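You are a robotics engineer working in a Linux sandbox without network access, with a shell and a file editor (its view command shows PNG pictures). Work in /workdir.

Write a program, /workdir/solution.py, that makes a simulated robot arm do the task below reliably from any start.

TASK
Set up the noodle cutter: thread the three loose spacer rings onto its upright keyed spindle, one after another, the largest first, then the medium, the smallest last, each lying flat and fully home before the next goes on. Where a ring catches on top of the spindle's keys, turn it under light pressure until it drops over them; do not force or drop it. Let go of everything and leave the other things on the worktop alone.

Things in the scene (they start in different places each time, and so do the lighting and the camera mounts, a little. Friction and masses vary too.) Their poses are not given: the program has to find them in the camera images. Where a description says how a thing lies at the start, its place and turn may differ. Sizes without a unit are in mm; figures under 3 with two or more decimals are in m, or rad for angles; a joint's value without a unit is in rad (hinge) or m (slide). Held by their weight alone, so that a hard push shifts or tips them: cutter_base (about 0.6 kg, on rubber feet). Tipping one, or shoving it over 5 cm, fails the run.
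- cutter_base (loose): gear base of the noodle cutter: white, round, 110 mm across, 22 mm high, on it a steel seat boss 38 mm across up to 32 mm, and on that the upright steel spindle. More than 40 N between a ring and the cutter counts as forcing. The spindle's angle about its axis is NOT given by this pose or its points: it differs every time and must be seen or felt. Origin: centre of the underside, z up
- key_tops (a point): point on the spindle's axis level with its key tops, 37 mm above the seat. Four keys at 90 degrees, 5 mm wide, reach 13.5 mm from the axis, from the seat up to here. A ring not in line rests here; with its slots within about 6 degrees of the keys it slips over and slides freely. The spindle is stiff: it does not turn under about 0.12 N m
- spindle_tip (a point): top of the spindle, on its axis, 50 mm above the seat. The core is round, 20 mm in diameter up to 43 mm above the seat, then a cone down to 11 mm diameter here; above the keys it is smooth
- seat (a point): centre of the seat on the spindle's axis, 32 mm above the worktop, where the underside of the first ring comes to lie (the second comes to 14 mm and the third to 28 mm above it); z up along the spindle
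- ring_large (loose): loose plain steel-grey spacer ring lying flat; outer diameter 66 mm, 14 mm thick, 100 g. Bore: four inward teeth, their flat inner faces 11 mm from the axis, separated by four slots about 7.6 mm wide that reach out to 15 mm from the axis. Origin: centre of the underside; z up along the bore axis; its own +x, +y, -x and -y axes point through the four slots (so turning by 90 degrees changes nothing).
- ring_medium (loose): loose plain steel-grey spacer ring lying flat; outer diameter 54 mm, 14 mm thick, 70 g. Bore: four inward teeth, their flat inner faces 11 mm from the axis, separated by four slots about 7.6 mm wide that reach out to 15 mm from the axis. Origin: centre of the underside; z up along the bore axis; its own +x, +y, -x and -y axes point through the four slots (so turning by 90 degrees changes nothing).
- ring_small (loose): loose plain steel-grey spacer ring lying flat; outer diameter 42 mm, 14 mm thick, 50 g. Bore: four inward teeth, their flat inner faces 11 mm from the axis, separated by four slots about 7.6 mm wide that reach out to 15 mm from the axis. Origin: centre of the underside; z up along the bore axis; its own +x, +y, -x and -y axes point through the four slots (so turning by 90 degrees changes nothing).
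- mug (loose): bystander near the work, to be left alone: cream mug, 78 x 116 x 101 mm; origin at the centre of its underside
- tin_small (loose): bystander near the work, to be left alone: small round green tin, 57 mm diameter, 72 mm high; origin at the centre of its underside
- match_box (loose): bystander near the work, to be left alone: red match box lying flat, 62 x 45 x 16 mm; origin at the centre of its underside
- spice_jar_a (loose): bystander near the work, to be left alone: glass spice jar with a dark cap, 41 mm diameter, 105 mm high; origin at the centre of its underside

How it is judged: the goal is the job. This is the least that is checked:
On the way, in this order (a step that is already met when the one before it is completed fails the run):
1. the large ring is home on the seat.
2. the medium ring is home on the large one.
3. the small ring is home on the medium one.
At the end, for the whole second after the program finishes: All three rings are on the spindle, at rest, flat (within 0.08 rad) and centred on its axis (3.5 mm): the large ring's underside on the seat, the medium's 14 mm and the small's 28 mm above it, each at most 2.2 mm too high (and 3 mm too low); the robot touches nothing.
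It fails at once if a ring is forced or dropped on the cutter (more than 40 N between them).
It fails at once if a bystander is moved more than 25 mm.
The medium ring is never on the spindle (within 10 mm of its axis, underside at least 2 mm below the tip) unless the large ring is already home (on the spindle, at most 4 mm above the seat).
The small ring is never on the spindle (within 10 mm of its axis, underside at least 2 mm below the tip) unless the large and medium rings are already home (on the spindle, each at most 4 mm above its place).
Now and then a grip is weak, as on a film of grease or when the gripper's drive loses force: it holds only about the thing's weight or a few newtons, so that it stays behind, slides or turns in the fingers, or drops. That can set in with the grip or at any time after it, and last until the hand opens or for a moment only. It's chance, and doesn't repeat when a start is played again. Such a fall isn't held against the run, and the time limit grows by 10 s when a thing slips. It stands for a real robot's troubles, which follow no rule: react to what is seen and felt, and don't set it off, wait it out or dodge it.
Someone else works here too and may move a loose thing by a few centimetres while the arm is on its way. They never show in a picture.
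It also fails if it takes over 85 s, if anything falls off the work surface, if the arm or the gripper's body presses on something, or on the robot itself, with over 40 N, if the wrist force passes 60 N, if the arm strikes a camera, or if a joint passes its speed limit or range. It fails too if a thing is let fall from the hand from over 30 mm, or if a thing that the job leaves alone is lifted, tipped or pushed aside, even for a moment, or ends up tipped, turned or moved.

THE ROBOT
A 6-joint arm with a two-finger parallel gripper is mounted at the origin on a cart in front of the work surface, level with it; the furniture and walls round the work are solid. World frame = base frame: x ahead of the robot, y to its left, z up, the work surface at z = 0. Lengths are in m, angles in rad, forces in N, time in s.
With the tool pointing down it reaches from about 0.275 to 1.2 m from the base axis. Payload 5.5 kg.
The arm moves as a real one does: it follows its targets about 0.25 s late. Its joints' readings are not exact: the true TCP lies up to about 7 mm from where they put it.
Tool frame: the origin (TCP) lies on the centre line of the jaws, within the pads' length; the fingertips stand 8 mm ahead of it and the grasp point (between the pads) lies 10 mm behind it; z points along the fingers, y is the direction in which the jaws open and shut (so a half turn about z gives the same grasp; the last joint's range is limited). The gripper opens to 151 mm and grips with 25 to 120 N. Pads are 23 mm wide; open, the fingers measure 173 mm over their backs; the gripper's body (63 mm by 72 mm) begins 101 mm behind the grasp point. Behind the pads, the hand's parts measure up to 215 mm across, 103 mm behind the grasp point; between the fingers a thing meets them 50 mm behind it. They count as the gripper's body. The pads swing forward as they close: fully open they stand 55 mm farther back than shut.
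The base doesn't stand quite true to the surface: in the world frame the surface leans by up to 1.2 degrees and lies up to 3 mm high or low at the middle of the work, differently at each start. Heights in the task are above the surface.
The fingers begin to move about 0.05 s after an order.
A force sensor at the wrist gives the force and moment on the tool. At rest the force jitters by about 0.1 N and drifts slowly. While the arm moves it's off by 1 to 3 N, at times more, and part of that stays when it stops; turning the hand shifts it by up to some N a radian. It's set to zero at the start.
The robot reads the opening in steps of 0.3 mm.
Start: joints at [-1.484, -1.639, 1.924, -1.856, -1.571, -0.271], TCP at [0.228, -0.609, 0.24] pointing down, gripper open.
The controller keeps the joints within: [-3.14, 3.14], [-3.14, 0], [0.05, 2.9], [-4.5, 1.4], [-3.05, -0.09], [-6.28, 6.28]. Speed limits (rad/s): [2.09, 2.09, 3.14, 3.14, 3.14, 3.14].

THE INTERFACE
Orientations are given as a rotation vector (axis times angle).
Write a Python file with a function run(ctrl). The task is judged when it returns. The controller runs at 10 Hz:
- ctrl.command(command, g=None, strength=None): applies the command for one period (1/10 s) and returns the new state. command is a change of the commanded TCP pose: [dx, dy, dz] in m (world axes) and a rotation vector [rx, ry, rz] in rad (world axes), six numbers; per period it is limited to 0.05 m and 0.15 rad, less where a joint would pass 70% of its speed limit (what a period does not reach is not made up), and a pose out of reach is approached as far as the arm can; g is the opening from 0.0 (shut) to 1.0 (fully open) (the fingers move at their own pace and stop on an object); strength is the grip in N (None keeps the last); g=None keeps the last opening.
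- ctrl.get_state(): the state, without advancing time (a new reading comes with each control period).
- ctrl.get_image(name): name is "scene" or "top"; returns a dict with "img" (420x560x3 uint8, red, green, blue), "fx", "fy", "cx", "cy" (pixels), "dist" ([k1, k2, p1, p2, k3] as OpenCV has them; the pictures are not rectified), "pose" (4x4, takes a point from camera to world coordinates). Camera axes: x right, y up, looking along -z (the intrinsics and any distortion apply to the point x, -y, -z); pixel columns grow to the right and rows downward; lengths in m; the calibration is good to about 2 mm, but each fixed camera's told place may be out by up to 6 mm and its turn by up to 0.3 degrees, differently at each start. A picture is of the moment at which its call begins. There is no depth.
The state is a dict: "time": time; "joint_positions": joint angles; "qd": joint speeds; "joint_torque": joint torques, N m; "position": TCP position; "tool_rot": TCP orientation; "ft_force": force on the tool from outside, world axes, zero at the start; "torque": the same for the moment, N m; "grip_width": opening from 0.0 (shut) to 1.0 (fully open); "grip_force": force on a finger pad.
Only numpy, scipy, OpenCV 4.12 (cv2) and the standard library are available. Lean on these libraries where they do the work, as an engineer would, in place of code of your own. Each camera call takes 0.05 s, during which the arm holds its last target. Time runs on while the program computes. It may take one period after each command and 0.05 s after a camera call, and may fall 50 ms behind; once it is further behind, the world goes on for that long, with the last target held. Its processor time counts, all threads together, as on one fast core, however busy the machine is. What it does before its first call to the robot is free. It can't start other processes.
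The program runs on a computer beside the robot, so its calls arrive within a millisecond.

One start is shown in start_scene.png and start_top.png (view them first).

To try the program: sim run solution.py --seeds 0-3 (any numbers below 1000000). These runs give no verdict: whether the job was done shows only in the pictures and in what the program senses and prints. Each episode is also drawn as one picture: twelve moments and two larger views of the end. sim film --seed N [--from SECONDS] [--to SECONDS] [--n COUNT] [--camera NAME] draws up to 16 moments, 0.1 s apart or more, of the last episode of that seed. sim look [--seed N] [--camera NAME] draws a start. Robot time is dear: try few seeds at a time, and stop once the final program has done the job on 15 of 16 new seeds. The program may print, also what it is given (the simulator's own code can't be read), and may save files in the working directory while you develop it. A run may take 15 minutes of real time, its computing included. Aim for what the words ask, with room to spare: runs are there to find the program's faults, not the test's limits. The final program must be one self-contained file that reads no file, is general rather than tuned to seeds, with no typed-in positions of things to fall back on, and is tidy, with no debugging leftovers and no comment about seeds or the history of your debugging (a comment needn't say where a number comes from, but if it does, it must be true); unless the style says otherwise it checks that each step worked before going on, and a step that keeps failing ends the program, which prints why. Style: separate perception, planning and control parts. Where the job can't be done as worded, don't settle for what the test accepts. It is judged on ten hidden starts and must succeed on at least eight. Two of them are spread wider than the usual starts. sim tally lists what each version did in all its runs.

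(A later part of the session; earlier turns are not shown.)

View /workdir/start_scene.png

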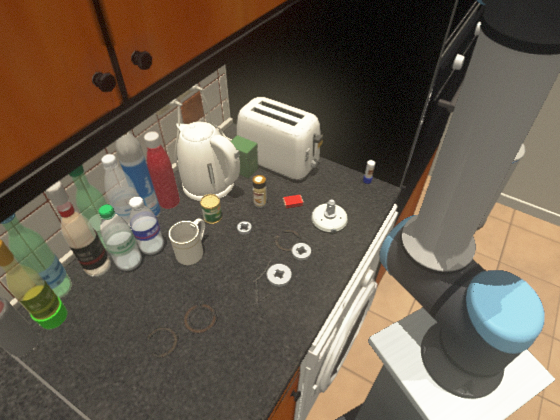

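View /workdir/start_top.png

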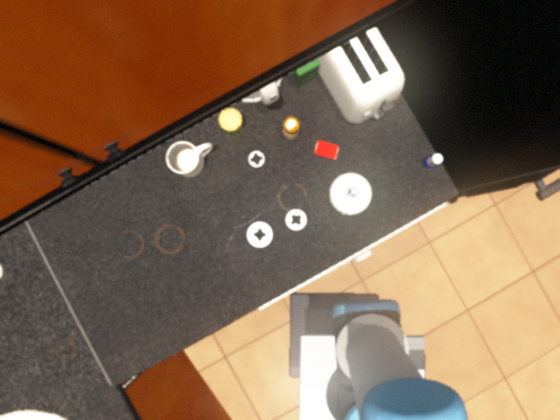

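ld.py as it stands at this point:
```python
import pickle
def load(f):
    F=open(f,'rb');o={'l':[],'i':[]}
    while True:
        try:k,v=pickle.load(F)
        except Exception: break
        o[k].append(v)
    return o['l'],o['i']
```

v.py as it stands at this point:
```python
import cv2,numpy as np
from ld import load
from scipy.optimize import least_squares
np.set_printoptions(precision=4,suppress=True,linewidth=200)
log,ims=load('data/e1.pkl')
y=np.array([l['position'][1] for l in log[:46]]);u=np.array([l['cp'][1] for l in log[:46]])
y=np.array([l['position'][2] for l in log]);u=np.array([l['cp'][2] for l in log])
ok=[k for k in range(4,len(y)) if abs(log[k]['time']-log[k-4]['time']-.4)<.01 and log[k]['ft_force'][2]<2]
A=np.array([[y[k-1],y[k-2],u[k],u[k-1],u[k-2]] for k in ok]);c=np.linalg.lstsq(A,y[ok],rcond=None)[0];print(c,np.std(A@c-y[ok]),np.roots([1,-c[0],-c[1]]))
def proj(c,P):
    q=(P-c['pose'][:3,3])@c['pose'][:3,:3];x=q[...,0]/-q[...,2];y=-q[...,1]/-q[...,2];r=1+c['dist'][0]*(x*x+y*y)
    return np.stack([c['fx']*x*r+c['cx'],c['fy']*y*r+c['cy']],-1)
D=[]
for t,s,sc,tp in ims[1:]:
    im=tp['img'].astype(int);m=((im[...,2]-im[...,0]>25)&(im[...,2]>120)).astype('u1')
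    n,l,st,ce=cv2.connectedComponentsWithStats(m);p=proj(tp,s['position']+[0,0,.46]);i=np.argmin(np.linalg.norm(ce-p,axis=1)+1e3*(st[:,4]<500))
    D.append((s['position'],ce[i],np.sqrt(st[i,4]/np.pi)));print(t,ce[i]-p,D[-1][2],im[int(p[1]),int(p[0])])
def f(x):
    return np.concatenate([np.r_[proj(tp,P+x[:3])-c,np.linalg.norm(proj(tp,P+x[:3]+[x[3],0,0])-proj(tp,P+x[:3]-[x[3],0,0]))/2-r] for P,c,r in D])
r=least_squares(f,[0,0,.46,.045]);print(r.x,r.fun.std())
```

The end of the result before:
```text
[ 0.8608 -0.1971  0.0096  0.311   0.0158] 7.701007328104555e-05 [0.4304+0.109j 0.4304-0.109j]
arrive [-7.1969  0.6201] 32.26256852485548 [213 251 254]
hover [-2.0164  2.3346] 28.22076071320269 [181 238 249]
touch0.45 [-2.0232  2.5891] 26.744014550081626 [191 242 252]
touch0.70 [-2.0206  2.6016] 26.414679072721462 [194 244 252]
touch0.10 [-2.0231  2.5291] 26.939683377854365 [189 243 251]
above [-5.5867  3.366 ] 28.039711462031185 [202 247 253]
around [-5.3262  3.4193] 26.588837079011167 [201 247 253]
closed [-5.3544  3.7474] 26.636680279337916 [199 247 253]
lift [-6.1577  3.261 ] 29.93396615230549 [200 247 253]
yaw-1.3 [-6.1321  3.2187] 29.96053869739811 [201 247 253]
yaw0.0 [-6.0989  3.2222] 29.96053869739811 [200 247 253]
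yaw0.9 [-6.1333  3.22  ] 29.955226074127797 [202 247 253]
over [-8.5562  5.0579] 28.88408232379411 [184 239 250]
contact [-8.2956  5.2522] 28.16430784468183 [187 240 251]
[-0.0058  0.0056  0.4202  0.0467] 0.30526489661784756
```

```bash
cd /workdir; cat > part1.py <<'E'
"""Thread three spacer rings onto the keyed spindle of a noodle cutter.

Perception: round outlines are fitted in the two cameras' pictures, and one Kalman filter joins
them with what the arm feels. It works in the frame of the arm's own readings and so learns the
errors of the cameras, the arm and the worktop as the job goes on.
Planning: chooses the turn of the hand and the way in that keep clear of everything else.
Control: guarded moves, the grasp, and the compliant descent and turn on the spindle.
Units are metres, radians, newtons and seconds.
"""
from collections import namedtuple

import cv2
import numpy as np
from scipy.spatial.transform import Rotation

Disc = namedtuple("Disc", "name radius height bored")
RINGS = (Disc("large", 0.033, 0.014, True), Disc("medium", 0.027, 0.014, True), Disc("small", 0.021, 0.014, True))
CUTTER = Disc("cutter", 0.055, 0.022, False)
SEAT, KEY_TOPS, SPINDLE_TIP = 0.032, 0.069, 0.082  # heights above the worktop
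QUARTER = np.pi / 2                                # the keys and slots repeat at this angle
BYSTANDER_HEIGHT = 0.105

MAX_OPENING = 0.151
FINGERTIP = 0.008       # ahead of the TCP with the jaws shut
FINGER_LINK = 0.080     # radius on which the pads swing
WRIST_CAP = 0.425       # height of the rim of the wrist's blue cap above the TCP
WRIST_RADIUS = 0.047
WRIST_TOP = 0.455


class Failure(Exception):
    """The job cannot go on."""


class Retry(Exception):
    """This attempt at a ring went wrong; another may work."""


def heading(angle):
    return np.array([np.cos(angle), np.sin(angle)])


def wrap(angle, period):
    return (angle + period / 2) % period - period / 2


def skew(v):
    return np.array([[0, -v[2], v[1]], [v[2], 0, -v[0]], [-v[1], v[0], 0]])


def tip_reach(width):
    """How far the fingertips stand below the TCP at this opening."""
    return FINGERTIP - FINGER_LINK + np.sqrt(FINGER_LINK ** 2 - (width / 2) ** 2)


# ---------------------------------------------------------------------------------- perception

class Picture:
    """A picture with the calibration that came with it, in OpenCV's camera axes."""

    def __init__(self, name, shot):
        self.name = name
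        self.rgb = shot["img"]
        self.grey = cv2.cvtColor(self.rgb, cv2.COLOR_RGB2GRAY).astype(np.float32)
        self.matrix = np.array([[shot["fx"], 0, shot["cx"]], [0, shot["fy"], shot["cy"]], [0, 0, 1.0]])
        self.dist = np.asarray(shot["dist"], float)
        pose = np.asarray(shot["pose"], float)
        self.eye = pose[:3, 3]
        self.extrinsic = np.diag([1.0, -1.0, -1.0]) @ np.linalg.inv(pose)[:3]


class View:
    """A picture seen through a correction (3x4) from the arm's frame to the told world frame."""

    def __init__(self, picture, correction):
        self.picture = picture
        self.eye = picture.eye
        self.extrinsic = picture.extrinsic @ np.vstack([correction, [0, 0, 0, 1]])

    def project(self, points):
        points = np.asarray(points, float)
        local = points.reshape(-1, 3) @ self.extrinsic[:, :3].T + self.extrinsic[:, 3]
        pixels = cv2.projectPoints(local, np.zeros(3), np.zeros(3), self.picture.matrix, self.picture.dist)[0]
        return pixels.reshape(points.shape[:-1] + (2,))

    def rectify(self, centre, half, step):
        """Grey image of the level square about centre: columns along x, rows along y."""
        n = int(round(half / step))
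        plane = np.array([[step, 0, centre[0] - n * step], [0, step, centre[1] - n * step], [0, 0, centre[2]], [0, 0, 1]])
        maps = cv2.initUndistortRectifyMap(self.picture.matrix, self.picture.dist, np.linalg.inv(self.extrinsic @ plane),
                                           np.eye(3), (2 * n + 1, 2 * n + 1), cv2.CV_32FC1)
        return np.maximum(cv2.remap(self.picture.grey, *maps, cv2.INTER_CUBIC), 0)


def outline(view, disc, top):
    """Points of an upright disc's outline, relative to its top centre and in that plane, with their normals."""
    normals = heading(np.linspace(0, 2 * np.pi, 64, endpoint=False)).T
    to_underside = disc.height * (view.eye[:2] - top[:2]) / (view.eye[2] - top[2])
    if view.picture.name == "top":  # the side is thinner than the blur, and mostly lost in it
        to_underside = 0.3 * to_underside
    return disc.radius * normals + np.outer(normals @ to_underside > 0, to_underside), normals


def search_disc(view, disc, top, reach):
    """Top centre of the best match to a bright disc within reach of top, and its score out of 1."""
    step = 0.002
    points, normals = outline(view, disc, top)
    n, rim = int(reach / step), int(np.abs(points).max() / step) + 3
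    patch = view.rectify(top, (n + rim) * step, step)
    log = np.log(patch + 10)
    slope_x, slope_y = (cv2.Sobel(log, cv2.CV_32F, dx, 1 - dx, scale=1 / 8) for dx in (1, 0))
    size = np.hypot(slope_x, slope_y) + 0.04
    kernel = np.zeros((2, 2 * rim + 1, 2 * rim + 1), np.float32)
    cols, rows = np.round(points / step).astype(int).T + rim
    np.add.at(kernel, (slice(None), rows, cols), -normals.T / len(points))
    score = sum(cv2.matchTemplate(s / size, k, cv2.TM_CCORR) for s, k in zip((slope_x, slope_y), kernel))
    if disc.bored:
        radius = np.hypot(*np.mgrid[-rim:rim + 1, -rim:rim + 1]) * step
        face = ((radius > 0.015) & (radius < disc.radius - 0.001)).astype(np.float32)
        darkest = cv2.erode(cv2.blur(log, (3, 3)), np.ones((7, 7), np.uint8))[rim:-rim, rim:-rim]
        score *= np.clip((cv2.matchTemplate(log, face / face.sum(), cv2.TM_CCORR) - darkest) / 0.4, 0, 1)
    _, best, _, at = cv2.minMaxLoc(score)
    return top + np.r_[(np.array(at) - n) * step, 0], best


def fit_disc(view, disc, top):
    """Top centre refined on the outline's edges, and the share of the outline that agrees."""
    step, along = 0.001, np.arange(-5, 6)
    points, normals = outline(view, disc, top)
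    n = int(np.abs(points).max() / step) + 8
    patch = cv2.GaussianBlur(view.rectify(top, n * step, step), (0, 0), 1.0)
    at = ((points / step + n)[:, None] + along[:, None] * normals[:, None]).astype(np.float32)
    profile = cv2.remap(patch, at[..., 0], at[..., 1], cv2.INTER_LINEAR)
    fall = profile[:, :-1] - profile[:, 1:]
    index, peak = np.arange(len(points)), np.argmax(fall[:, 1:-1], axis=1) + 1
    before, here, after = (fall[index, peak + k] for k in (-1, 0, 1))
    offset = along[peak] + 0.5 + 0.5 * (after - before) / np.maximum(2 * here - before - after, 1e-3)
    sharp = (here >= np.maximum(before, after)) & (here > 0.04 * profile[index, peak] + 1)
    design, shift = np.c_[normals, np.ones(len(points))], np.zeros(3)
    for scale in (3, 3, 2, 2, 1.5, 1.5, 1, 1, 1):
        weight = sharp / (1 + ((offset - design @ shift) / scale) ** 2) ** 2
        shift = np.linalg.solve(design.T * weight @ design + np.diag([0.1, 0.1, 4]), design.T * weight @ offset)
    return top + np.r_[shift[:2] * step, 0], np.mean(sharp & (np.abs(offset - design @ shift) < 1.5))


def locate_disc(view, disc, top, reach):
    """Top centre of the disc if it is clearly seen within reach of top, else None."""
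    found, score = search_disc(view, disc, top, reach)
    found, share = fit_disc(view, disc, found)
    return found if score > 0.4 and share > 0.55 else None


def slot_angle(view, top):
    """Direction of a ring's slots, from the fourfold pattern of its bore."""
    log = np.log(view.rectify(top, 0.018, 0.001) + 30)
    y, x = np.mgrid[-18:19, -18:19]
    weight = np.exp(-((np.hypot(x, y) - 13) / 2.5) ** 2)
    return np.angle(-np.sum(weight * (log - log.mean()) * np.exp(4j * np.arctan2(y, x)))) / 4


def find_wrist_cap(view, expected):
    """Pixel of the centre of the wrist's round blue cap in the top picture, or None."""
    rgb = view.picture.rgb.astype(np.int16)
    blue = ((rgb[..., 2] - rgb[..., 0] > 20) & (rgb[..., 2] > 100)).astype(np.uint8)
    centre = view.project(expected)
    radius = np.linalg.norm(view.project(expected + [WRIST_RADIUS, 0, 0]) - centre)
    for contour in cv2.findContours(blue, cv2.RETR_EXTERNAL, cv2.CHAIN_APPROX_NONE)[0]:
        if len(contour) > 4 * radius:
            at, axes, _ = cv2.fitEllipse(contour)
            if np.linalg.norm(at - centre) < 0.5 * radius and np.allclose(axes, 2 * radius, rtol=0.08):
                return np.array(at)
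    return None


def find_cupboard(views):
    """Lower edge of the wall cupboard's wooden doors: a point on it and the level normal into them."""
    planes = []
    for view in views:
        rgb = cv2.blur(view.picture.rgb, (3, 3)).astype(np.int16)
        wood = rgb[..., 0] > 1.8 * rgb[..., 2] + 15
        rows = np.argmin(wood[3:], axis=0) + 3
        cols = np.flatnonzero(rows > 10)
        if len(cols) < 60:
            raise Failure("the edge of the wall cupboard is not seen")
        edge = cv2.undistortPoints(np.c_[cols, rows[cols] - 1.0][:, None], view.picture.matrix, view.picture.dist)[:, 0]
        lines = np.cross(np.c_[edge[:-40], np.ones(len(edge) - 40)], np.c_[edge[40:], np.ones(len(edge) - 40)])
        miss = np.abs(lines[:, :2] @ edge.T + lines[:, 2:]) / np.linalg.norm(lines[:, :2], axis=1, keepdims=True)
        on_edge = miss[np.argmax(np.sum(miss < 0.005, axis=1))] < 0.005
        dx, dy, x, y = cv2.fitLine(edge[on_edge], cv2.DIST_L2, 0, 0.01, 0.01).ravel()
        planes.append(np.cross([x, y, 1], [dx, dy, 0]) @ view.extrinsic)
    planes = np.array(planes)
    along = np.cross(planes[0, :3], planes[1, :3])
    point = np.linalg.solve(np.vstack([planes[:, :3], along]), np.r_[-planes[:, 3], along @ views[0].eye])
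    normal = np.array([along[1], -along[0]]) / np.hypot(*along[:2])
    return point, normal * np.sign(normal @ point[:2])


class World:
    """Kalman filter over the calibration errors and the places of the things, in the arm's frame."""

    SIGMAS = {
        "arm": [0.003] * 3 + [0.002] * 3,    # shift and turn of the arm's readings
        "top": [0.003] * 3 + [0.002] * 3,    # shift and turn of each camera
        "scene": [0.003] * 3 + [0.002] * 3,
        "table": [0.002, 0.01, 0.01],        # height and slopes of the worktop
        "lean": [0.003] * 2,                 # of the tool's axis
        "held": [0.003, 0.001],              # a held ring's offset along the pads, and its sag
        **{disc.name: [0.05] * 2 for disc in (CUTTER, *RINGS)},
    }

    def __init__(self, middle):
        self.middle = np.r_[middle, 0]
        ends = np.cumsum([len(s) for s in self.SIGMAS.values()])
        self.part = {name: slice(end - len(s), end) for (name, s), end in zip(self.SIGMAS.items(), ends)}
        self.x = np.zeros(ends[-1])
        self.cov = np.diag(np.concatenate(list(self.SIGMAS.values())) ** 2)

    def __getitem__(self, name):
        return self.x[self.part[name]].copy()

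    def view(self, picture):
        arm, camera = self["arm"], self[picture.name]
        shift = arm[:3] + camera[:3] - skew(arm[3:]) @ self.middle - skew(camera[3:]) @ picture.eye
        return View(picture, np.c_[np.eye(3) + skew(arm[3:] + camera[3:]), shift])

    def table_height(self, xy):
        table = self["table"]
        return table[0] - self["arm"][2] + table[1:] @ (xy[:2] - self.middle[:2])

    def above(self, disc, height):
        """The point on a disc's axis at this height above the worktop."""
        xy = self[disc.name]
        return np.r_[xy - height * self["table"][1:], self.table_height(xy) + height]

    def _linearise(self, model):
        mean, value = self.x, np.atleast_1d(model())
        columns = []
        for nudge in 1e-6 * np.eye(len(mean)):
            self.x = mean + nudge
            columns.append((model() - value) / 1e-6)
        self.x = mean
        return value, np.array(columns).T

    def spread(self, model):
        """Standard deviation of a function of the state."""
        slope = self._linearise(model)[1]
        return np.sqrt(np.trace(slope @ self.cov @ slope.T))

    def observe(self, model, measured, sigma):
        value, slope = self._linearise(model)
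        gain = np.linalg.solve(slope @ self.cov @ slope.T + sigma ** 2 * np.eye(len(value)), slope @ self.cov).T
        self.x = self.x + gain @ (measured - value)
        self.cov = self.cov - gain @ slope @ self.cov
        self.cov = (self.cov + self.cov.T) / 2

    def observe_point(self, picture, model, pixel, sigma):
        self.observe(lambda: self.view(picture).project(model()), pixel, sigma)

    def assign(self, name, model, sigma):
        """Replace a part of the state by a function of the state, with fresh uncertainty."""
        value, slope = self._linearise(model)
        change, part = np.eye(len(self.x)), self.part[name]
        change[part] = slope
        self.x[part] = value
        self.cov = change @ self.cov @ change.T
        self.cov[part, part] += np.diag(np.broadcast_to(np.square(sigma), value.shape))


class Clutter:
    """What stands on the worktop besides the rings and the cutter, as the top camera sees it."""

    def __init__(self, view, world, arm_mask):
        self.stuff = np.zeros(arm_mask.shape, np.uint8)
        self.flat = self.stuff.copy()
        self.floor = self.stuff.copy()
        self.refresh(view, world, (CUTTER, *RINGS), self.floor)
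        labels = cv2.connectedComponents(self.stuff | arm_mask)[1]
        self.floor = cv2.dilate(np.isin(labels, labels[arm_mask > 0]).astype(np.uint8), np.ones((5, 5), np.uint8))
        self.refresh(view, world, (CUTTER, *RINGS), np.zeros_like(self.floor))

    def refresh(self, view, world, discs, arm_mask):
        """Take over what this picture shows; what the arm hides stays as it was."""
        rgb = cv2.blur(view.picture.rgb, (3, 3))
        red, green, blue = (c.astype(np.int16) for c in cv2.split(rgb))
        brightest, darkest = np.maximum(np.maximum(red, green), blue), np.minimum(np.minimum(red, green), blue)
        col, row = view.project(world.middle).astype(int)
        near = np.s_[max(row - 50, 0):row + 50, max(col - 80, 0):col + 80]
        worktop = np.median(brightest[near][arm_mask[near] == 0]) if not arm_mask[near].all() else 255
        stuff = ((brightest > 1.5 * worktop + 20) | (brightest - darkest > 0.4 * brightest + 10)).astype(np.uint8)
        for disc in discs:
            top = world.above(disc, disc.height)
            rim = top + np.c_[outline(view, disc._replace(radius=disc.radius + 0.008), top)[0], np.zeros(64)]
            cv2.fillConvexPoly(stuff, view.project(rim).round().astype(np.int32), 0)
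        stuff = cv2.morphologyEx(stuff & ~self.floor, cv2.MORPH_OPEN, np.ones((3, 3), np.uint8))
        stuff = cv2.morphologyEx(stuff, cv2.MORPH_CLOSE, np.ones((5, 5), np.uint8))
        match_box = cv2.morphologyEx(((red > 2.5 * green) & (red > 2.5 * blue) & (green < blue + 25) & (red > 100)).astype(np.uint8),
                                     cv2.MORPH_OPEN, np.ones((7, 7), np.uint8))
        self.stuff = np.where(arm_mask, self.stuff, stuff)
        self.flat = np.where(arm_mask, self.flat, cv2.dilate(match_box, np.ones((13, 13), np.uint8)))
        self.view = view
        self.to_any, self.to_tall = (cv2.distanceTransform(1 - mask, cv2.DIST_L2, 5) for mask in (self.stuff, self.stuff & ~self.flat))

    def distance(self, points, heights):
        """Level distance to the clutter from points at these heights above the worktop."""
        pixels = np.clip(self.view.project(points).round().astype(int), 0, np.array(self.stuff.shape[::-1]) - 1)
        at = pixels[..., 1], pixels[..., 0]
        scale = (self.view.eye[2] - points[..., 2]) / self.view.picture.matrix[0, 0]
        return np.where(heights < 0.022, self.to_any[at], self.to_tall[at]) * scale


def arm_silhouette(view, state):
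    """Generous mask of the arm in a picture, for a tool that points down."""
    pan, lift = state["joint_positions"][:2]
    out, left, up = np.r_[heading(pan), 0], np.r_[heading(pan + QUARTER), 0], np.array([0, 0, 1.0])
    tcp = state["position"]
    wrist = tcp + 0.391 * up
    elbow = 0.181 * up + 0.613 * (np.cos(lift) * out - np.sin(lift) * up)
    chain = [(tcp, 0.06), (tcp + 0.07 * up, 0.10), (tcp + 0.16 * up, 0.06), (wrist + 0.05 * up, 0.065),
             (wrist - 0.14 * out, 0.075), (wrist - 0.12 * out - 0.16 * left, 0.08), (elbow + 0.04 * left, 0.09),
             (elbow + 0.2 * left, 0.1), (0.181 * up + 0.2 * left, 0.11), (0 * up, 0.11)]
    rims = [view.project(p + np.c_[r * heading(np.arange(12) * np.pi / 6).T, np.zeros(12)]) for p, r in chain]
    mask = np.zeros(view.picture.grey.shape, np.uint8)
    for pair in zip(rims, rims[1:]):
        cv2.fillConvexPoly(mask, cv2.convexHull(np.vstack(pair).clip(-2000, 2000).astype(np.int32)), 1)
    return mask
E
cat > t1.py <<'E'
from part1 import *
from ld import load
import pickle,glob,time
np.set_printoptions(precision=2,suppress=True,linewidth=200)
log,ims=load('data/e1.pkl')
t,s,sc,tp=ims[0]
tiles=[]
def test(tp,sc=None,name=''):
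    top=Picture('top',tp);w=World([.5,.2]);v=w.view(top);o=name;t0=time.process_time()
    for d in (CUTTER,*RINGS):
        f,sco=search_disc(v,d,np.array([.5,.2,d.height]),.4);f2,sh=fit_disc(v,d,f)
        w.assign(d.name,lambda:f2[:2],.05);o+=' | %s %.2f %.2f %4.0f'%(f2[:2]*1e3,sco,sh,np.degrees(slot_angle(v,f2)))
        if sc:
            vs=w.view(Picture('scene',sc));g,sco=search_disc(vs,d,f2,.06);g2,sh=fit_disc(vs,d,g);o+=' scene %s %.2f %.2f\n'%((g2-f2)[:2]*1e3,sco,sh)
    c=Clutter(v,w,arm_silhouette(v,s));print(o,'%.2f'%(time.process_time()-t0))
    im=tp['img'].copy();im[c.floor>0]//=3
    for m,col in((c.stuff,(255,0,255)),(c.stuff&~c.flat,(0,255,0))):cv2.drawContours(im,cv2.findContours(m,cv2.RETR_LIST,1)[0],-1,col,1)
    tiles.append(im[60:300,140:460])
    if sc: print(find_cupboard([v,vs]))
    return w
test(tp,sc)
for k in(0,1):
    d=pickle.load(open(f'data/p{k}.pkl','rb'));test(d['top'][0],d['scene'][0])
for f in [f'pics/look_{i}.png' for i in range(2,14)]+sorted(glob.glob('looks/top*')):
    test(dict(tp,img=cv2.imread(f)[:,:,::-1].copy()),name=f[-6:-4])
cv2.imwrite('v.png',np.vstack([np.hstack(tiles[i:i+6]) for i in range(0,48,6)])[:,:,::-1])
E
python3 t1.py
```

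View /workdir/v.png

```text
 | [509.41  47.23] 0.88 0.98    7 scene [11.16 -9.45] 0.47 0.42
 | [431.34 144.61] 0.87 1.00   43 scene [ 6.33 -5.18] 0.84 0.80
 | [395.57 413.22] 0.87 1.00   16 scene [ 6.51 -6.19] 0.86 0.70
 | [615.55 126.11] 0.87 1.00  -31 scene [ 4.56 -3.77] 0.84 0.73
 0.17
(array([0.62, 0.33, 0.55]), array([0.87, 0.5 ]))
 | [509.43  47.24] 0.88 0.98    7 scene [11.15 -9.63] 0.47 0.44
 | [431.35 144.61] 0.87 1.00   43 scene [ 6.3  -5.24] 0.84 0.80
 | [395.6  413.22] 0.87 1.00   16 scene [ 6.43 -6.22] 0.86 0.70
 | [615.53 126.13] 0.87 1.00  -31 scene [ 4.55 -3.85] 0.84 0.73
 0.17
(array([0.62, 0.33, 0.55]), array([0.87, 0.5 ]))
 | [542.06 -57.12] 0.88 1.00  -27 scene [-3.17 -8.99] 0.47 0.38
 | [453.46 149.85] 0.86 1.00  -30 scene [-7.9  -2.78] 0.83 0.81
 | [568.15 304.26] 0.85 1.00  -41 scene [-6.39 -3.22] 0.82 0.83
 | [393.19 450.32] 0.85 1.00    4 scene [-5.5 -3.9] 0.87 0.59
 0.15
(array([0.61, 0.34, 0.55]), array([0.87, 0.5 ]))
_2 | [523.65  70.28] 0.88 0.98  -22 | [582.23 247.72] 0.89 1.00  -26 | [389.84 389.51] 0.87 1.00  -13 | [376.97 202.52] 0.87 1.00   -3 0.12
_3 | [449.22 -16.22] 0.88 0.98  -22 | [429.11 322.55] 0.85 1.00   13 | [480.63 183.75] 0.85 1.00  -32 | [493.28 261.01] 0.84 1.00   10 0.11
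_4 | [447.67  85.94] 0.88 0.98  -45 | [403.3  300.28] 0.87 1.00   37 | [390.54 182.88] 0.85 1.00  -28 | [596.1  179.69] 0.87 1.00   39 0.12
_5 | [597.5  -26.76] 0.86 0.95   -6 | [376.7  287.82] 0.88 1.00  -18 | [422.59 118.28] 0.87 1.00  -10 | [519.69  56.46] 0.87 1.00  -17 0.12
_6 | [521.79  55.19] 0.89 1.00  -29 | [590.46 256.81] 0.88 1.00  -39 | [385.34 213.59] 0.88 1.00   27 | [439.   313.01] 0.86 1.00  -41 0.11
_7 | [500.31 -49.02] 0.87 0.97   -8 | [346.74 316.91] 0.83 1.00   43 | [550.41 230.99] 0.85 1.00  -22 | [444.04 142.81] 0.84 1.00  -24 0.11
_8 | [579.37 -17.12] 0.88 0.89    1 | [472.96  77.85] 0.88 1.00  -31 | [564.65 195.53] 0.88 1.00   29 | [530.98 284.17] 0.88 1.00   -6 0.12
_9 | [535.83   1.86] 0.88 0.98  -38 | [478.77 203.1 ] 0.86 1.00   44 | [483.73 330.27] 0.87 1.00  -18 | [476.83 108.25] 0.86 1.00  -29 0.11
10 | [450.44 -45.97] 0.87 0.95  -38 | [377.98 264.78] 0.84 1.00  -29 | [423.02  96.01] 0.85 1.00  -30 | [545.66 304.4 ] 0.86 1.00   32 0.12
11 | [400.22 153.55] 0.88 0.98  -42 | [575.38 220.89] 0.88 1.00  -23 | [383.8  270.78] 0.87 1.00   41 | [470.19 430.51] 0.87 1.00    4 0.11
12 | [478.03  26.71] 0.86 0.98   39 | [482.01 189.66] 0.84 1.00   31 | [643.81  86.27] 0.85 1.00  -43 | [387.33 347.23] 0.85 1.00  -10 0.11
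13 | [429.99  98.33] 0.88 0.97  -35 | [449.06 264.62] 0.85 1.00  -32 | [325.07 225.8 ] 0.87 1.00   32 | [340.2  396.01] 0.84 1.00   20 0.11
20 | [498.88 -33.06] 0.85 0.89  -33 | [450.1  184.87] 0.89 1.00   30 | [393.03 318.34] 0.89 1.00   41 | [431.    89.51] 0.87 1.00    3 0.11
21 | [502.08 -16.48] 0.85 0.69  -20 | [412.72 430.35] 0.87 1.00   -5 | [493.26 275.09] 0.87 1.00   28 | [415.9   80.17] 0.87 1.00   25 0.12
22 | [496.23  29.06] 0.88 0.97   -5 | [552.12 177.45] 0.86 1.00    8 | [412.32 186.28] 0.84 1.00  -23 | [366.12 247.25] 0.83 1.00  -13 0.12
23 | [563.59 -42.66] 0.90 0.97  -22 | [522.35 185.33] 0.90 1.00    7 | [427.03 285.4 ] 0.89 1.00  -23 | [603.98 259.94] 0.90 1.00  -26 0.12
24 | [425.15  69.48] 0.87 0.95    7 | [526.47 327.99] 0.86 1.00  -23 | [461.4  260.14] 0.86 1.00  -39 | [632.1  131.65] 0.86 1.00   44 0.12
25 | [539.75  35.58] 0.85 0.56  -13 | [558.78 173.29] 0.88 1.00  -13 | [384.3  148.44] 0.88 1.00   11 | [422.73 260.81] 0.87 1.00  -43 0.12
26 | [414.85  50.23] 0.87 0.91  -22 | [346.4 398.7] 0.87 1.00  -36 | [521.73 201.61] 0.88 1.00  -38 | [336.32 259.03] 0.86 1.00   10 0.12
27 | [522.37  33.96] 0.87 0.91   23 | [462.84 374.39] 0.89 1.00   40 | [487.76 263.35] 0.88 1.00   24 | [592.49 116.18] 0.89 1.00   41 0.12
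28 | [500.16   4.37] 0.88 0.97   -5 | [478.5  380.15] 0.85 1.00   -8 | [559.69 309.  ] 0.86 1.00    4 | [416.33 220.91] 0.84 1.00  -27 0.12
29 | [442.36  36.77] 0.88 0.98   38 | [389.27 438.2 ] 0.87 1.00  -27 | [363.77 168.8 ] 0.86 1.00  -26 | [604.05 174.15] 0.87 1.00  -43 0.13
30 | [502.01 -67.38] 0.89 0.92  -24 | [587.43 205.8 ] 0.89 1.00  -18 | [340.66 282.65] 0.88 1.00  -16 | [440.38 303.49] 0.87 1.00   17 0.13
31 | [557.73 -55.97] 0.85 0.59  -19 | [429.48 229.86] 0.86 1.00  -35 | [564.02  82.55] 0.87 1.00   37 | [383.66 160.51] 0.85 1.00  -10 0.13
32 | [567.88  20.27] 0.87 0.98    5 | [487.86 116.88] 0.87 1.00  -10 | [408.74 368.96] 0.86 1.00   44 | [485.67 261.26] 0.87 1.00  -12 0.12
33 | [507.38 -12.92] 0.89 1.00  -11 | [448.32 274.38] 0.88 1.00    8 | [403.75 385.81] 0.87 1.00    5 | [425.72 153.15] 0.87 1.00  -41 0.12
34 | [564.7   -5.17] 0.85 0.98    5 | [375.85 208.12] 0.86 1.00  -19 | [492.65 208.51] 0.85 1.00   -8 | [346.7  414.68] 0.85 1.00   -8 0.12
35 | [537.97 -20.96] 0.84 0.97  -15 | [377.21 348.56] 0.86 1.00  -41 | [468.16 202.8 ] 0.86 1.00  -41 | [455.93 113.24] 0.86 1.00   32 0.12
36 | [538.98 -11.2 ] 0.86 0.98    5 | [439.65 361.14] 0.86 1.00   29 | [429.17  76.11] 0.84 1.00  -21 | [353.82 169.34] 0.85 1.00   -1 0.11
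37 | [453.64  85.73] 0.89 0.98  -22 | [576.02 120.76] 0.89 1.00  -20 | [482.73 239.4 ] 0.87 1.00   26 | [394.84 262.7 ] 0.87 1.00   13 0.11
38 | [544.46  87.57] 0.87 0.98   15 | [366.99 279.46] 0.86 1.00  -23 | [515.18 344.69] 0.87 1.00    4 | [422.62 155.31] 0.85 1.00  -25 0.11
39 | [458.39 107.39] 0.89 0.98    3 | [540.97 263.61] 0.88 1.00   -2 | [352.92 244.63] 0.87 1.00   26 | [402.12 394.9 ] 0.87 1.00   -5 0.11
40 | [512.76 -84.29] 0.86 0.98  -18 | [360.04 265.02] 0.84 1.00  -26 | [390.83 140.39] 0.85 1.00    3 | [489.96  58.48] 0.85 1.00   -2 0.11
41 | [393.54  59.3 ] 0.86 0.98  -38 | [552.17 120.29] 0.87 1.00   36 | [476.76 284.03] 0.86 1.00    2 | [345.62 391.44] 0.86 1.00   -3 0.11
42 | [550.11  42.36] 0.85 0.97   -6 | [479.83 263.15] 0.86 1.00  -18 | [459.35 117.44] 0.85 1.00  -44 | [360.83 269.56] 0.86 1.00   18 0.11
43 | [490.7   -0.82] 0.87 0.97    9 | [570.26  93.67] 0.88 1.00  -10 | [411.91 259.01] 0.86 1.00   22 | [540.76 284.02] 0.86 1.00   -6 0.10
44 | [473.22  30.83] 0.89 0.98   10 | [398.96 439.83] 0.88 1.00   37 | [457.9  145.44] 0.88 1.00    1 | [592.14 156.76] 0.88 0.97   -3 0.11
45 | [551.81  55.82] 0.89 0.84    6 | [354.63 243.52] 0.88 1.00  -42 | [414.13 445.9 ] 0.89 1.00   35 | [418.64 305.18] 0.87 1.00   27 0.10
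46 | [529.21 -99.2 ] 0.88 0.98   -6 | [555.81  92.2 ] 0.87 1.00  -22 | [502.03 217.71] 0.86 1.00   38 | [372.32 439.18] 0.85 1.00  -13 0.10
47 | [564.73  -8.66] 0.88 0.95    2 | [351.63 353.78] 0.85 1.00    9 | [428.08  68.41] 0.85 1.00   39 | [482.15 147.5 ] 0.85 1.00  -15 0.11
48 | [488.72 -62.12] 0.88 0.98  -30 | [428.93 130.13] 0.87 1.00   29 | [347.11 262.67] 0.86 1.00  -39 | [497.64 205.39] 0.86 1.00  -35 0.12
49 | [440.65 -25.32] 0.86 0.95    9 | [525.75 154.81] 0.88 1.00   19 | [351.68 262.28] 0.88 1.00   41 | [426.1  195.85] 0.88 1.00   17 0.12
50 | [490.22  -4.32] 0.88 0.97  -30 | [446.97 416.62] 0.88 1.00    5 | [380.58 264.32] 0.88 1.00   16 | [507.55 172.66] 0.87 1.00  -19 0.11
51 | [493.62  83.41] 0.88 0.97   -9 | [486.11 444.03] 0.87 1.00   10 | [386.72 170.27] 0.87 1.00   -3 | [532.75 194.21] 0.87 1.00  -28 0.11
52 | [489.3  -38.39] 0.90 0.94  -24 | [395.15 220.96] 0.89 1.00  -43 | [405.06 356.96] 0.88 1.00  -44 | [563.15 234.05] 0.88 1.00   21 0.11
53 | [562.78 -53.87] 0.88 0.98  -10 | [455.3 252.2] 0.88 1.00   19 | [516.46 174.2 ] 0.88 1.00   27 | [492.43 349.23] 0.88 1.00   12 0.12
54 | [443.72  87.77] 0.85 0.98  -33 | [351.57 251.89] 0.86 1.00  -19 | [554.49 135.52] 0.86 1.00   -2 | [436.99 289.27] 0.85 1.00  -29 0.12
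55 | [511.41  13.7 ] 0.89 0.97   -7 | [481.98 281.43] 0.87 1.00  -44 | [586.15 101.84] 0.89 1.00    4 | [361.95 374.77] 0.87 1.00  -38 0.12
56 | [490.85  25.5 ] 0.89 0.97    5 | [361.13 422.84] 0.87 1.00   38 | [410.57 188.3 ] 0.88 1.00  -35 | [624.12 146.74] 0.88 1.00   14 0.11
57 | [504.03 -70.57] 0.89 0.98  -10 | [392.75 227.55] 0.87 1.00  -37 | [562.43 136.92] 0.88 1.00   38 | [383.7 411. ] 0.88 1.00   37 0.11
58 | [551.   111.77] 0.85 0.94   10 | [456.27 435.1 ] 0.88 1.00    5 | [476.82 321.74] 0.88 1.00  -17 | [352.58 265.75] 0.87 1.00   15 0.11
59 | [479.52  19.42] 0.88 0.98  -20 | [420.48 246.37] 0.86 1.00   19 | [550.02 165.62] 0.88 1.00    7 | [341.78 315.36] 0.85 1.00  -11 0.11
```

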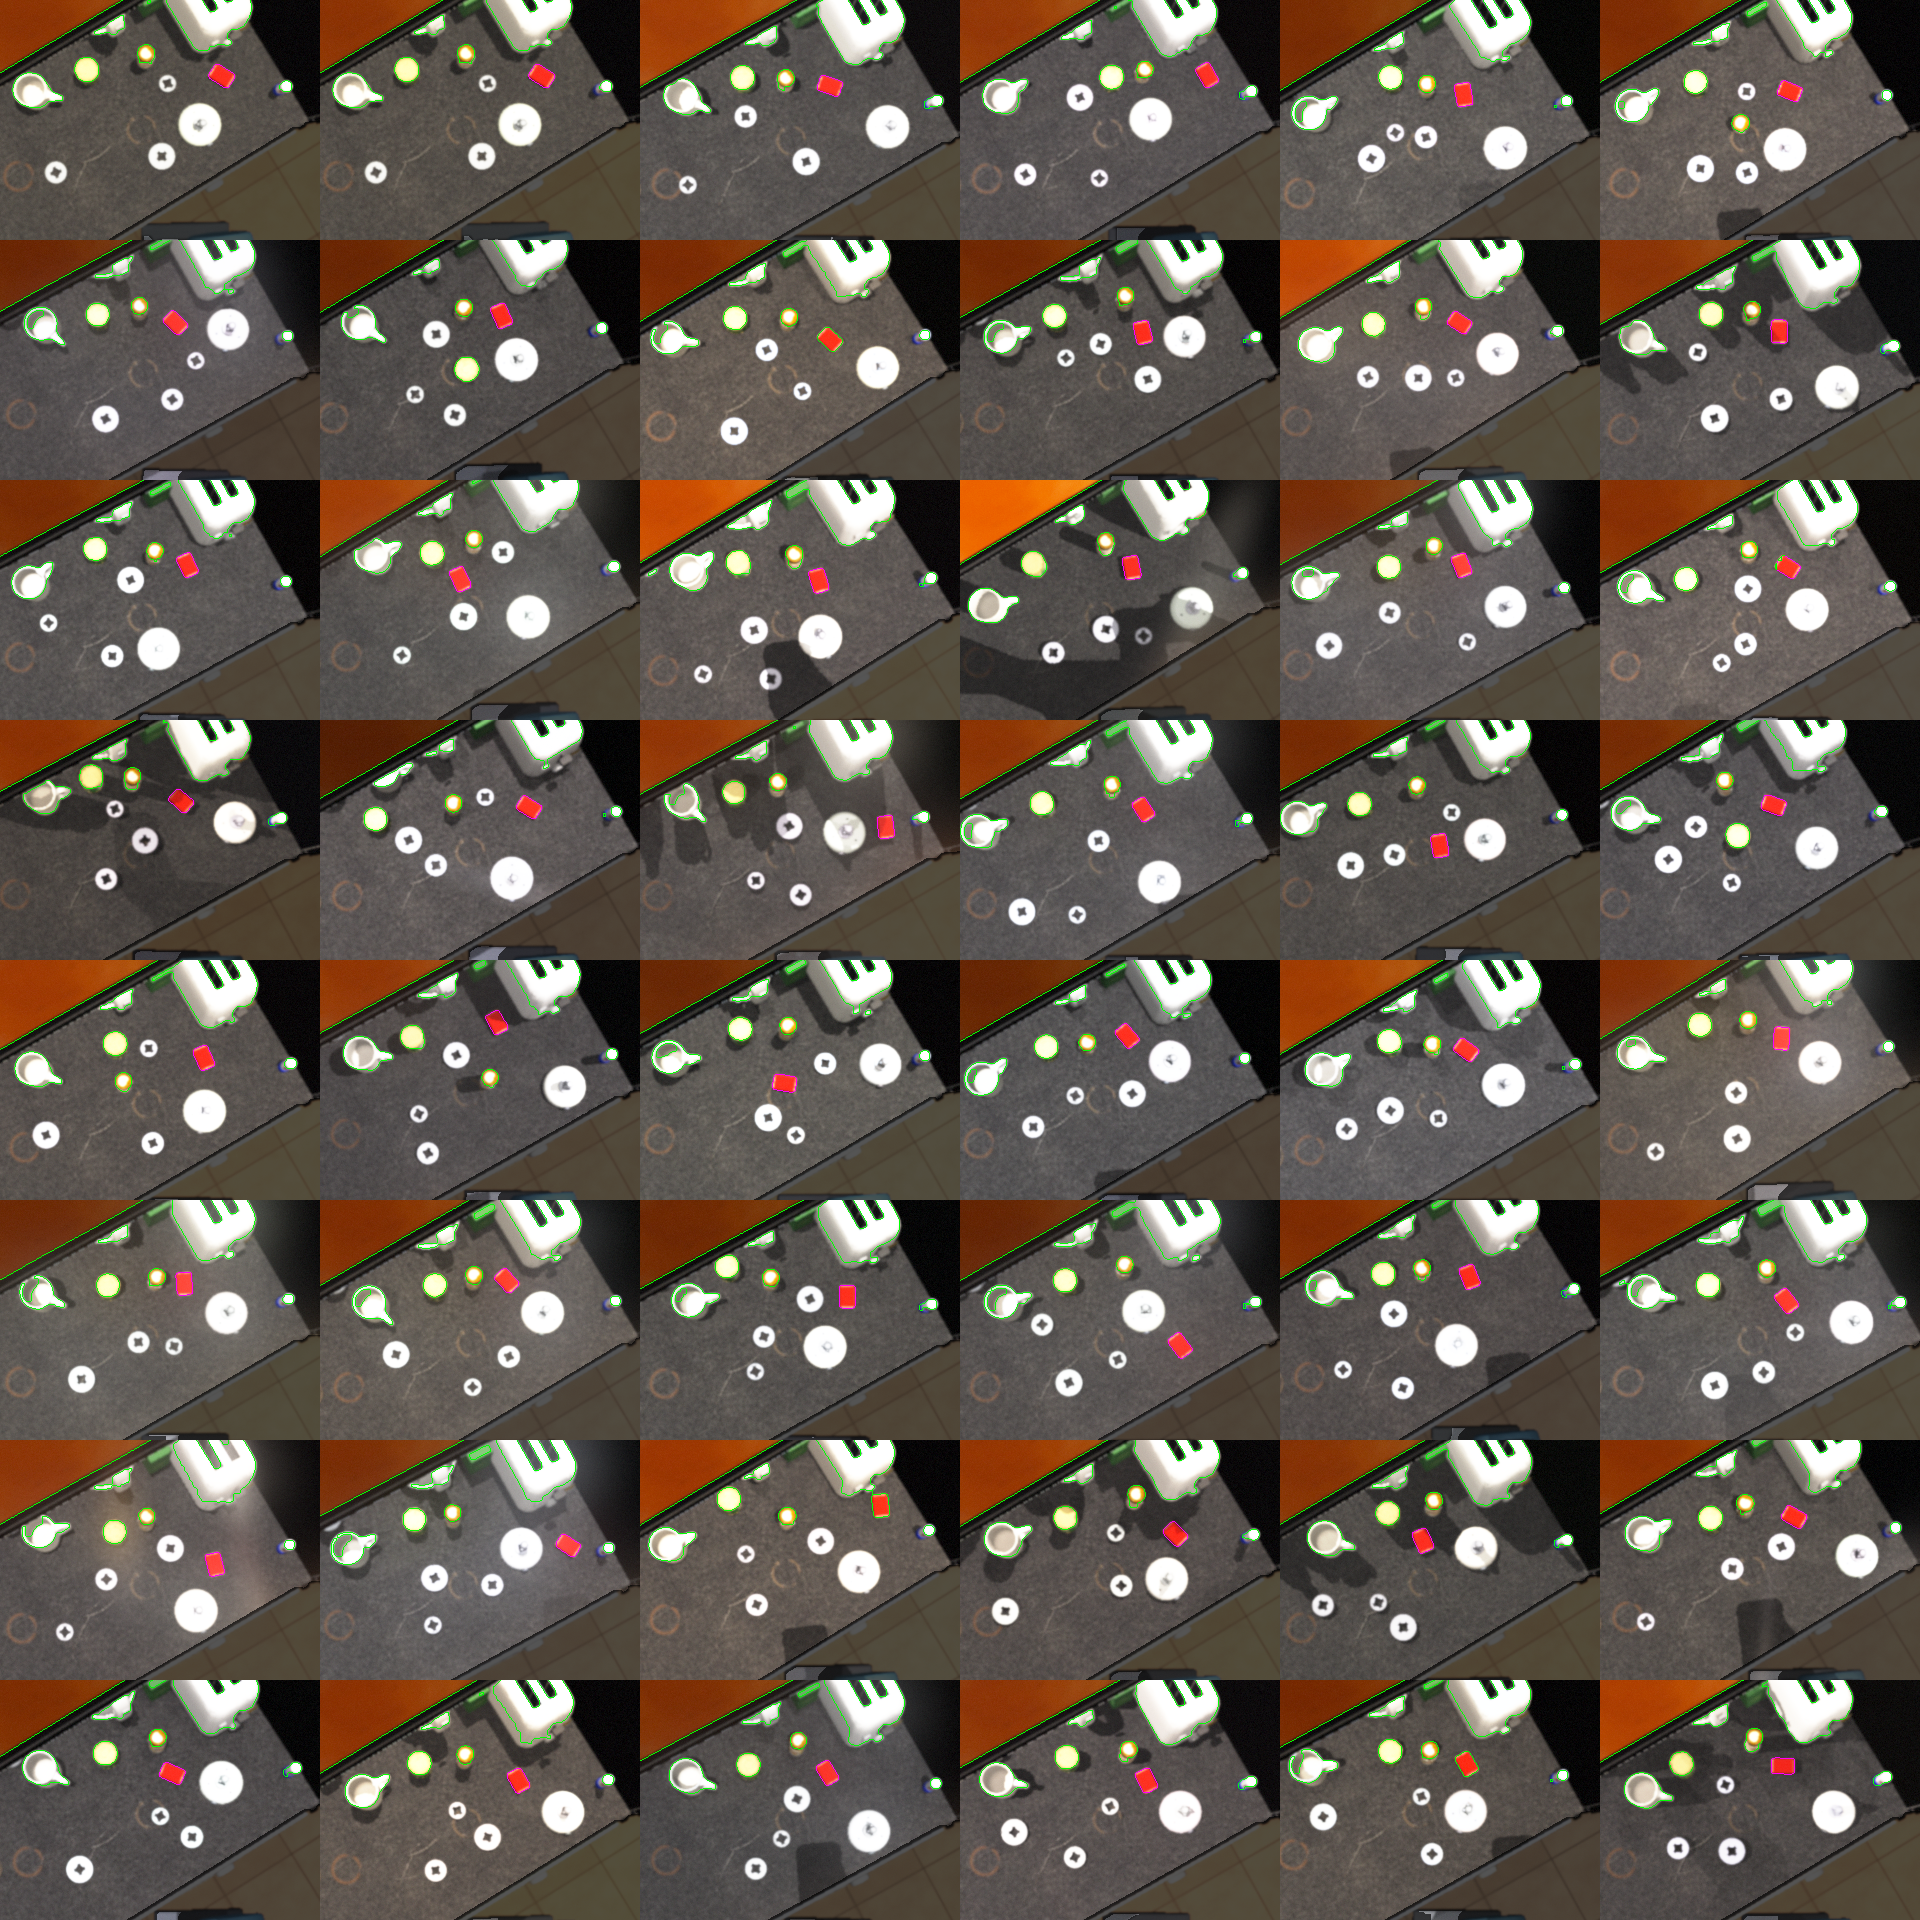

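```bash
cd /workdir; cat > t2.py <<'E'
from part1 import *
from ld import load
import pickle
np.set_printoptions(precision=2,suppress=True,linewidth=200)
tiles=[]
for k in(0,1):
    D=pickle.load(open(f'data/p{k}.pkl','rb'));top=Picture('top',D['top'][0]);sc=Picture('scene',D['scene'][0]);w=World([.5,.2])
    for d in (*RINGS,CUTTER):
        v=w.view(top);f,_=search_disc(v,d,np.array([.5,.2,d.height]),.4);f,_=fit_disc(v,d,f);w.assign(d.name,lambda:f[:2],.05)
        w.observe_point(top,lambda:w.above(d,d.height),v.project(f),.15)
        if d.bored:
            v=w.view(sc);f=locate_disc(v,d,w.above(d,d.height),.03);w.observe_point(sc,lambda:w.above(d,d.height),v.project(f),.15)
    for d in (*RINGS,CUTTER):
        v=w.view(sc);c=w.above(d,d.height);p=v.rectify(c,.08,.00035);im=cv2.cvtColor(p.clip(0,255).astype('u1'),8)
        for q in outline(v,d,c)[0]: cv2.circle(im,tuple((q/.00035+len(p)//2).astype(int)),1,(0,0,255),-1)
        if not d.bored:
            q=v.eye[:2]-c[:2];h=.06;q=-q*h/(v.eye[2]-c[2]-h)
        tiles.append(im)
cv2.imwrite('v.png',np.vstack([np.hstack(tiles[:4]),np.hstack(tiles[4:])]))
E
python3 t2.py
```

View /workdir/v.png

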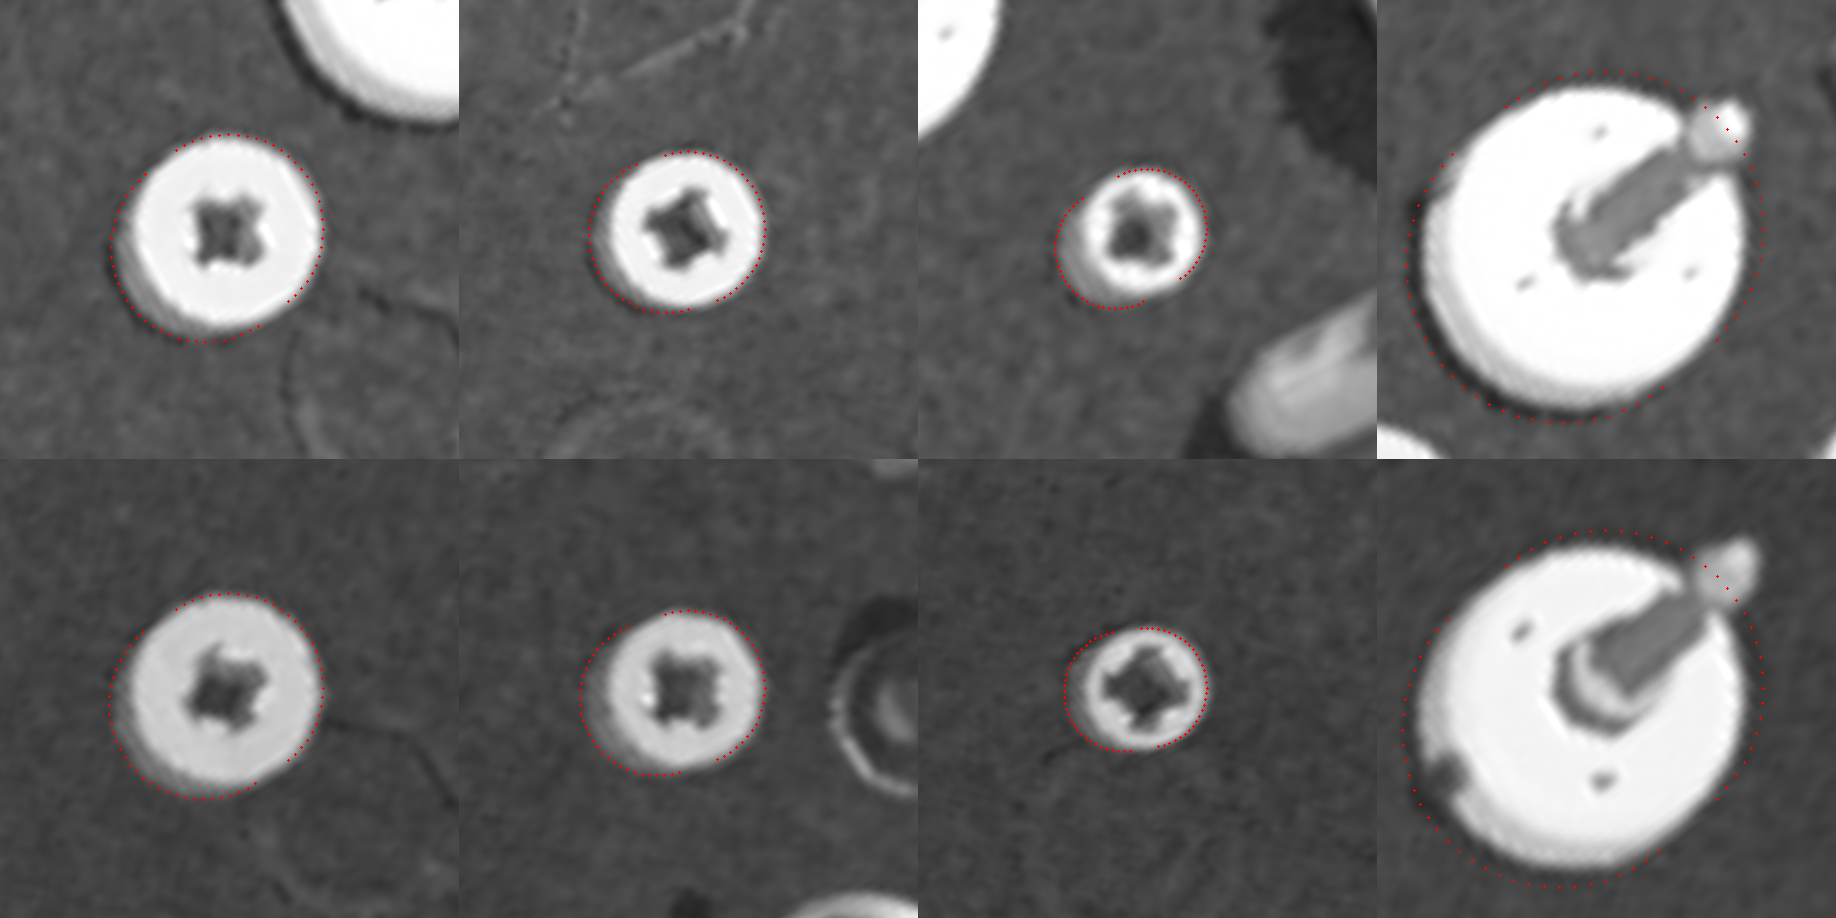

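```bash
cd /workdir; python3 - <<'E'
s=open('part1.py').read()
a=s.index('Disc = namedtuple');b=s.index('SEAT, KEY_TOPS')
s=s[:a]+'''Disc = namedtuple("Disc", "name radius height side bored")  # height of the rim, and the upright side below it
RINGS = tuple(Disc(name, radius, 0.014, 0.014, True) for name, radius in (("large", 0.033), ("medium", 0.027), ("small", 0.021)))
CUTTER = Disc("cutter", 0.055, 0.015, 0.009, False)         # its widest band: the edges are rounded
'''+s[b:]
a=s.index('    to_underside = disc.height');b=s.index('def search_disc')
s=s[:a]+'''    to_foot = disc.side * (view.eye[:2] - top[:2]) / (view.eye[2] - top[2])
    side_shown = normals @ to_foot
    if not disc.bored:
        return disc.radius * normals + np.outer(side_shown > 0, to_foot), normals
    foot = normals[side_shown > 0.007]  # a ring shows its whole rim, and its foot where that stands apart
    return np.vstack([disc.radius * normals, disc.radius * foot + to_foot]), np.vstack([normals, foot])


'''+s[b:]
s=s.replace('''            rim = top + np.c_[outline(view, disc._replace(radius=disc.radius + 0.008), top)[0], np.zeros(64)]
''','''            rim = level_circle(top, disc.radius + 0.008)
''')
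s=s.replace("view.project(p + np.c_[r * heading(np.arange(12) * np.pi / 6).T, np.zeros(12)])","view.project(level_circle(p, r))")
s=s.replace('''def tip_reach''','''def level_circle(centre, radius):
    return centre + np.c_[radius * heading(np.arange(24) * np.pi / 12).T, np.zeros(24)]


def tip_reach''')
open('part1.py','w').write(s)
E
cat >> t2.py <<'E'
for k in(0,1):
    D=pickle.load(open(f'data/p{k}.pkl','rb'));top=Picture('top',D['top'][0]);sc=Picture('scene',D['scene'][0]);w=World([.5,.2])
    for d in (*RINGS,CUTTER):
        v=w.view(top);f,_=search_disc(v,d,np.array([.5,.2,d.height]),.4);f,sh=fit_disc(v,d,f);w.assign(d.name,lambda:f[:2],.05)
        w.observe_point(top,lambda:w.above(d,d.height),v.project(f),.15)
        v=w.view(sc);c=w.above(d,d.height);f,sco=search_disc(v,d,c,.03);f,sh2=fit_disc(v,d,f);print(d.name,sh,sco,sh2,(f-c)*1e3,w.spread(lambda:w.view(sc).project(w.above(d,d.height))))
        if d.bored:w.observe_point(sc,lambda:w.above(d,d.height),v.project(f),.15)
    print(w['table']*1e3)
E
python3 t2.py
```

```text
large 1.0 0.8594282269477844 0.7901234567901234 [ 5.39 -4.47  0.  ] 2.7743636257861097
medium 1.0 0.870966374874115 0.8783783783783784 [ 0.49 -1.92  0.  ] 0.8965447960368522
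small 1.0 0.8320891857147217 0.7619047619047619 [-1.92  1.38  0.  ] 0.5102977403719355
cutter 0.984375 0.8404015302658081 0.921875 [ 0.11 -0.1   0.  ] 0.2938112870715639
[  0.3  -10.72   3.71]
large 1.0 0.8345000743865967 0.7901234567901234 [-8.98 -2.14  0.  ] 2.727862676042468
medium 1.0 0.8270647525787354 0.7926829268292683 [ 1.62 -0.29  0.  ] 0.5922410898192874
small 1.0 0.8664129972457886 0.9066666666666666 [ 1.12 -0.64  0.  ] 0.7510903940662903
cutter 1.0 0.8316032886505127 0.9375 [ 0.11 -0.07  0.  ] 0.41641791767159275
[-0.4   0.39  9.83]
```

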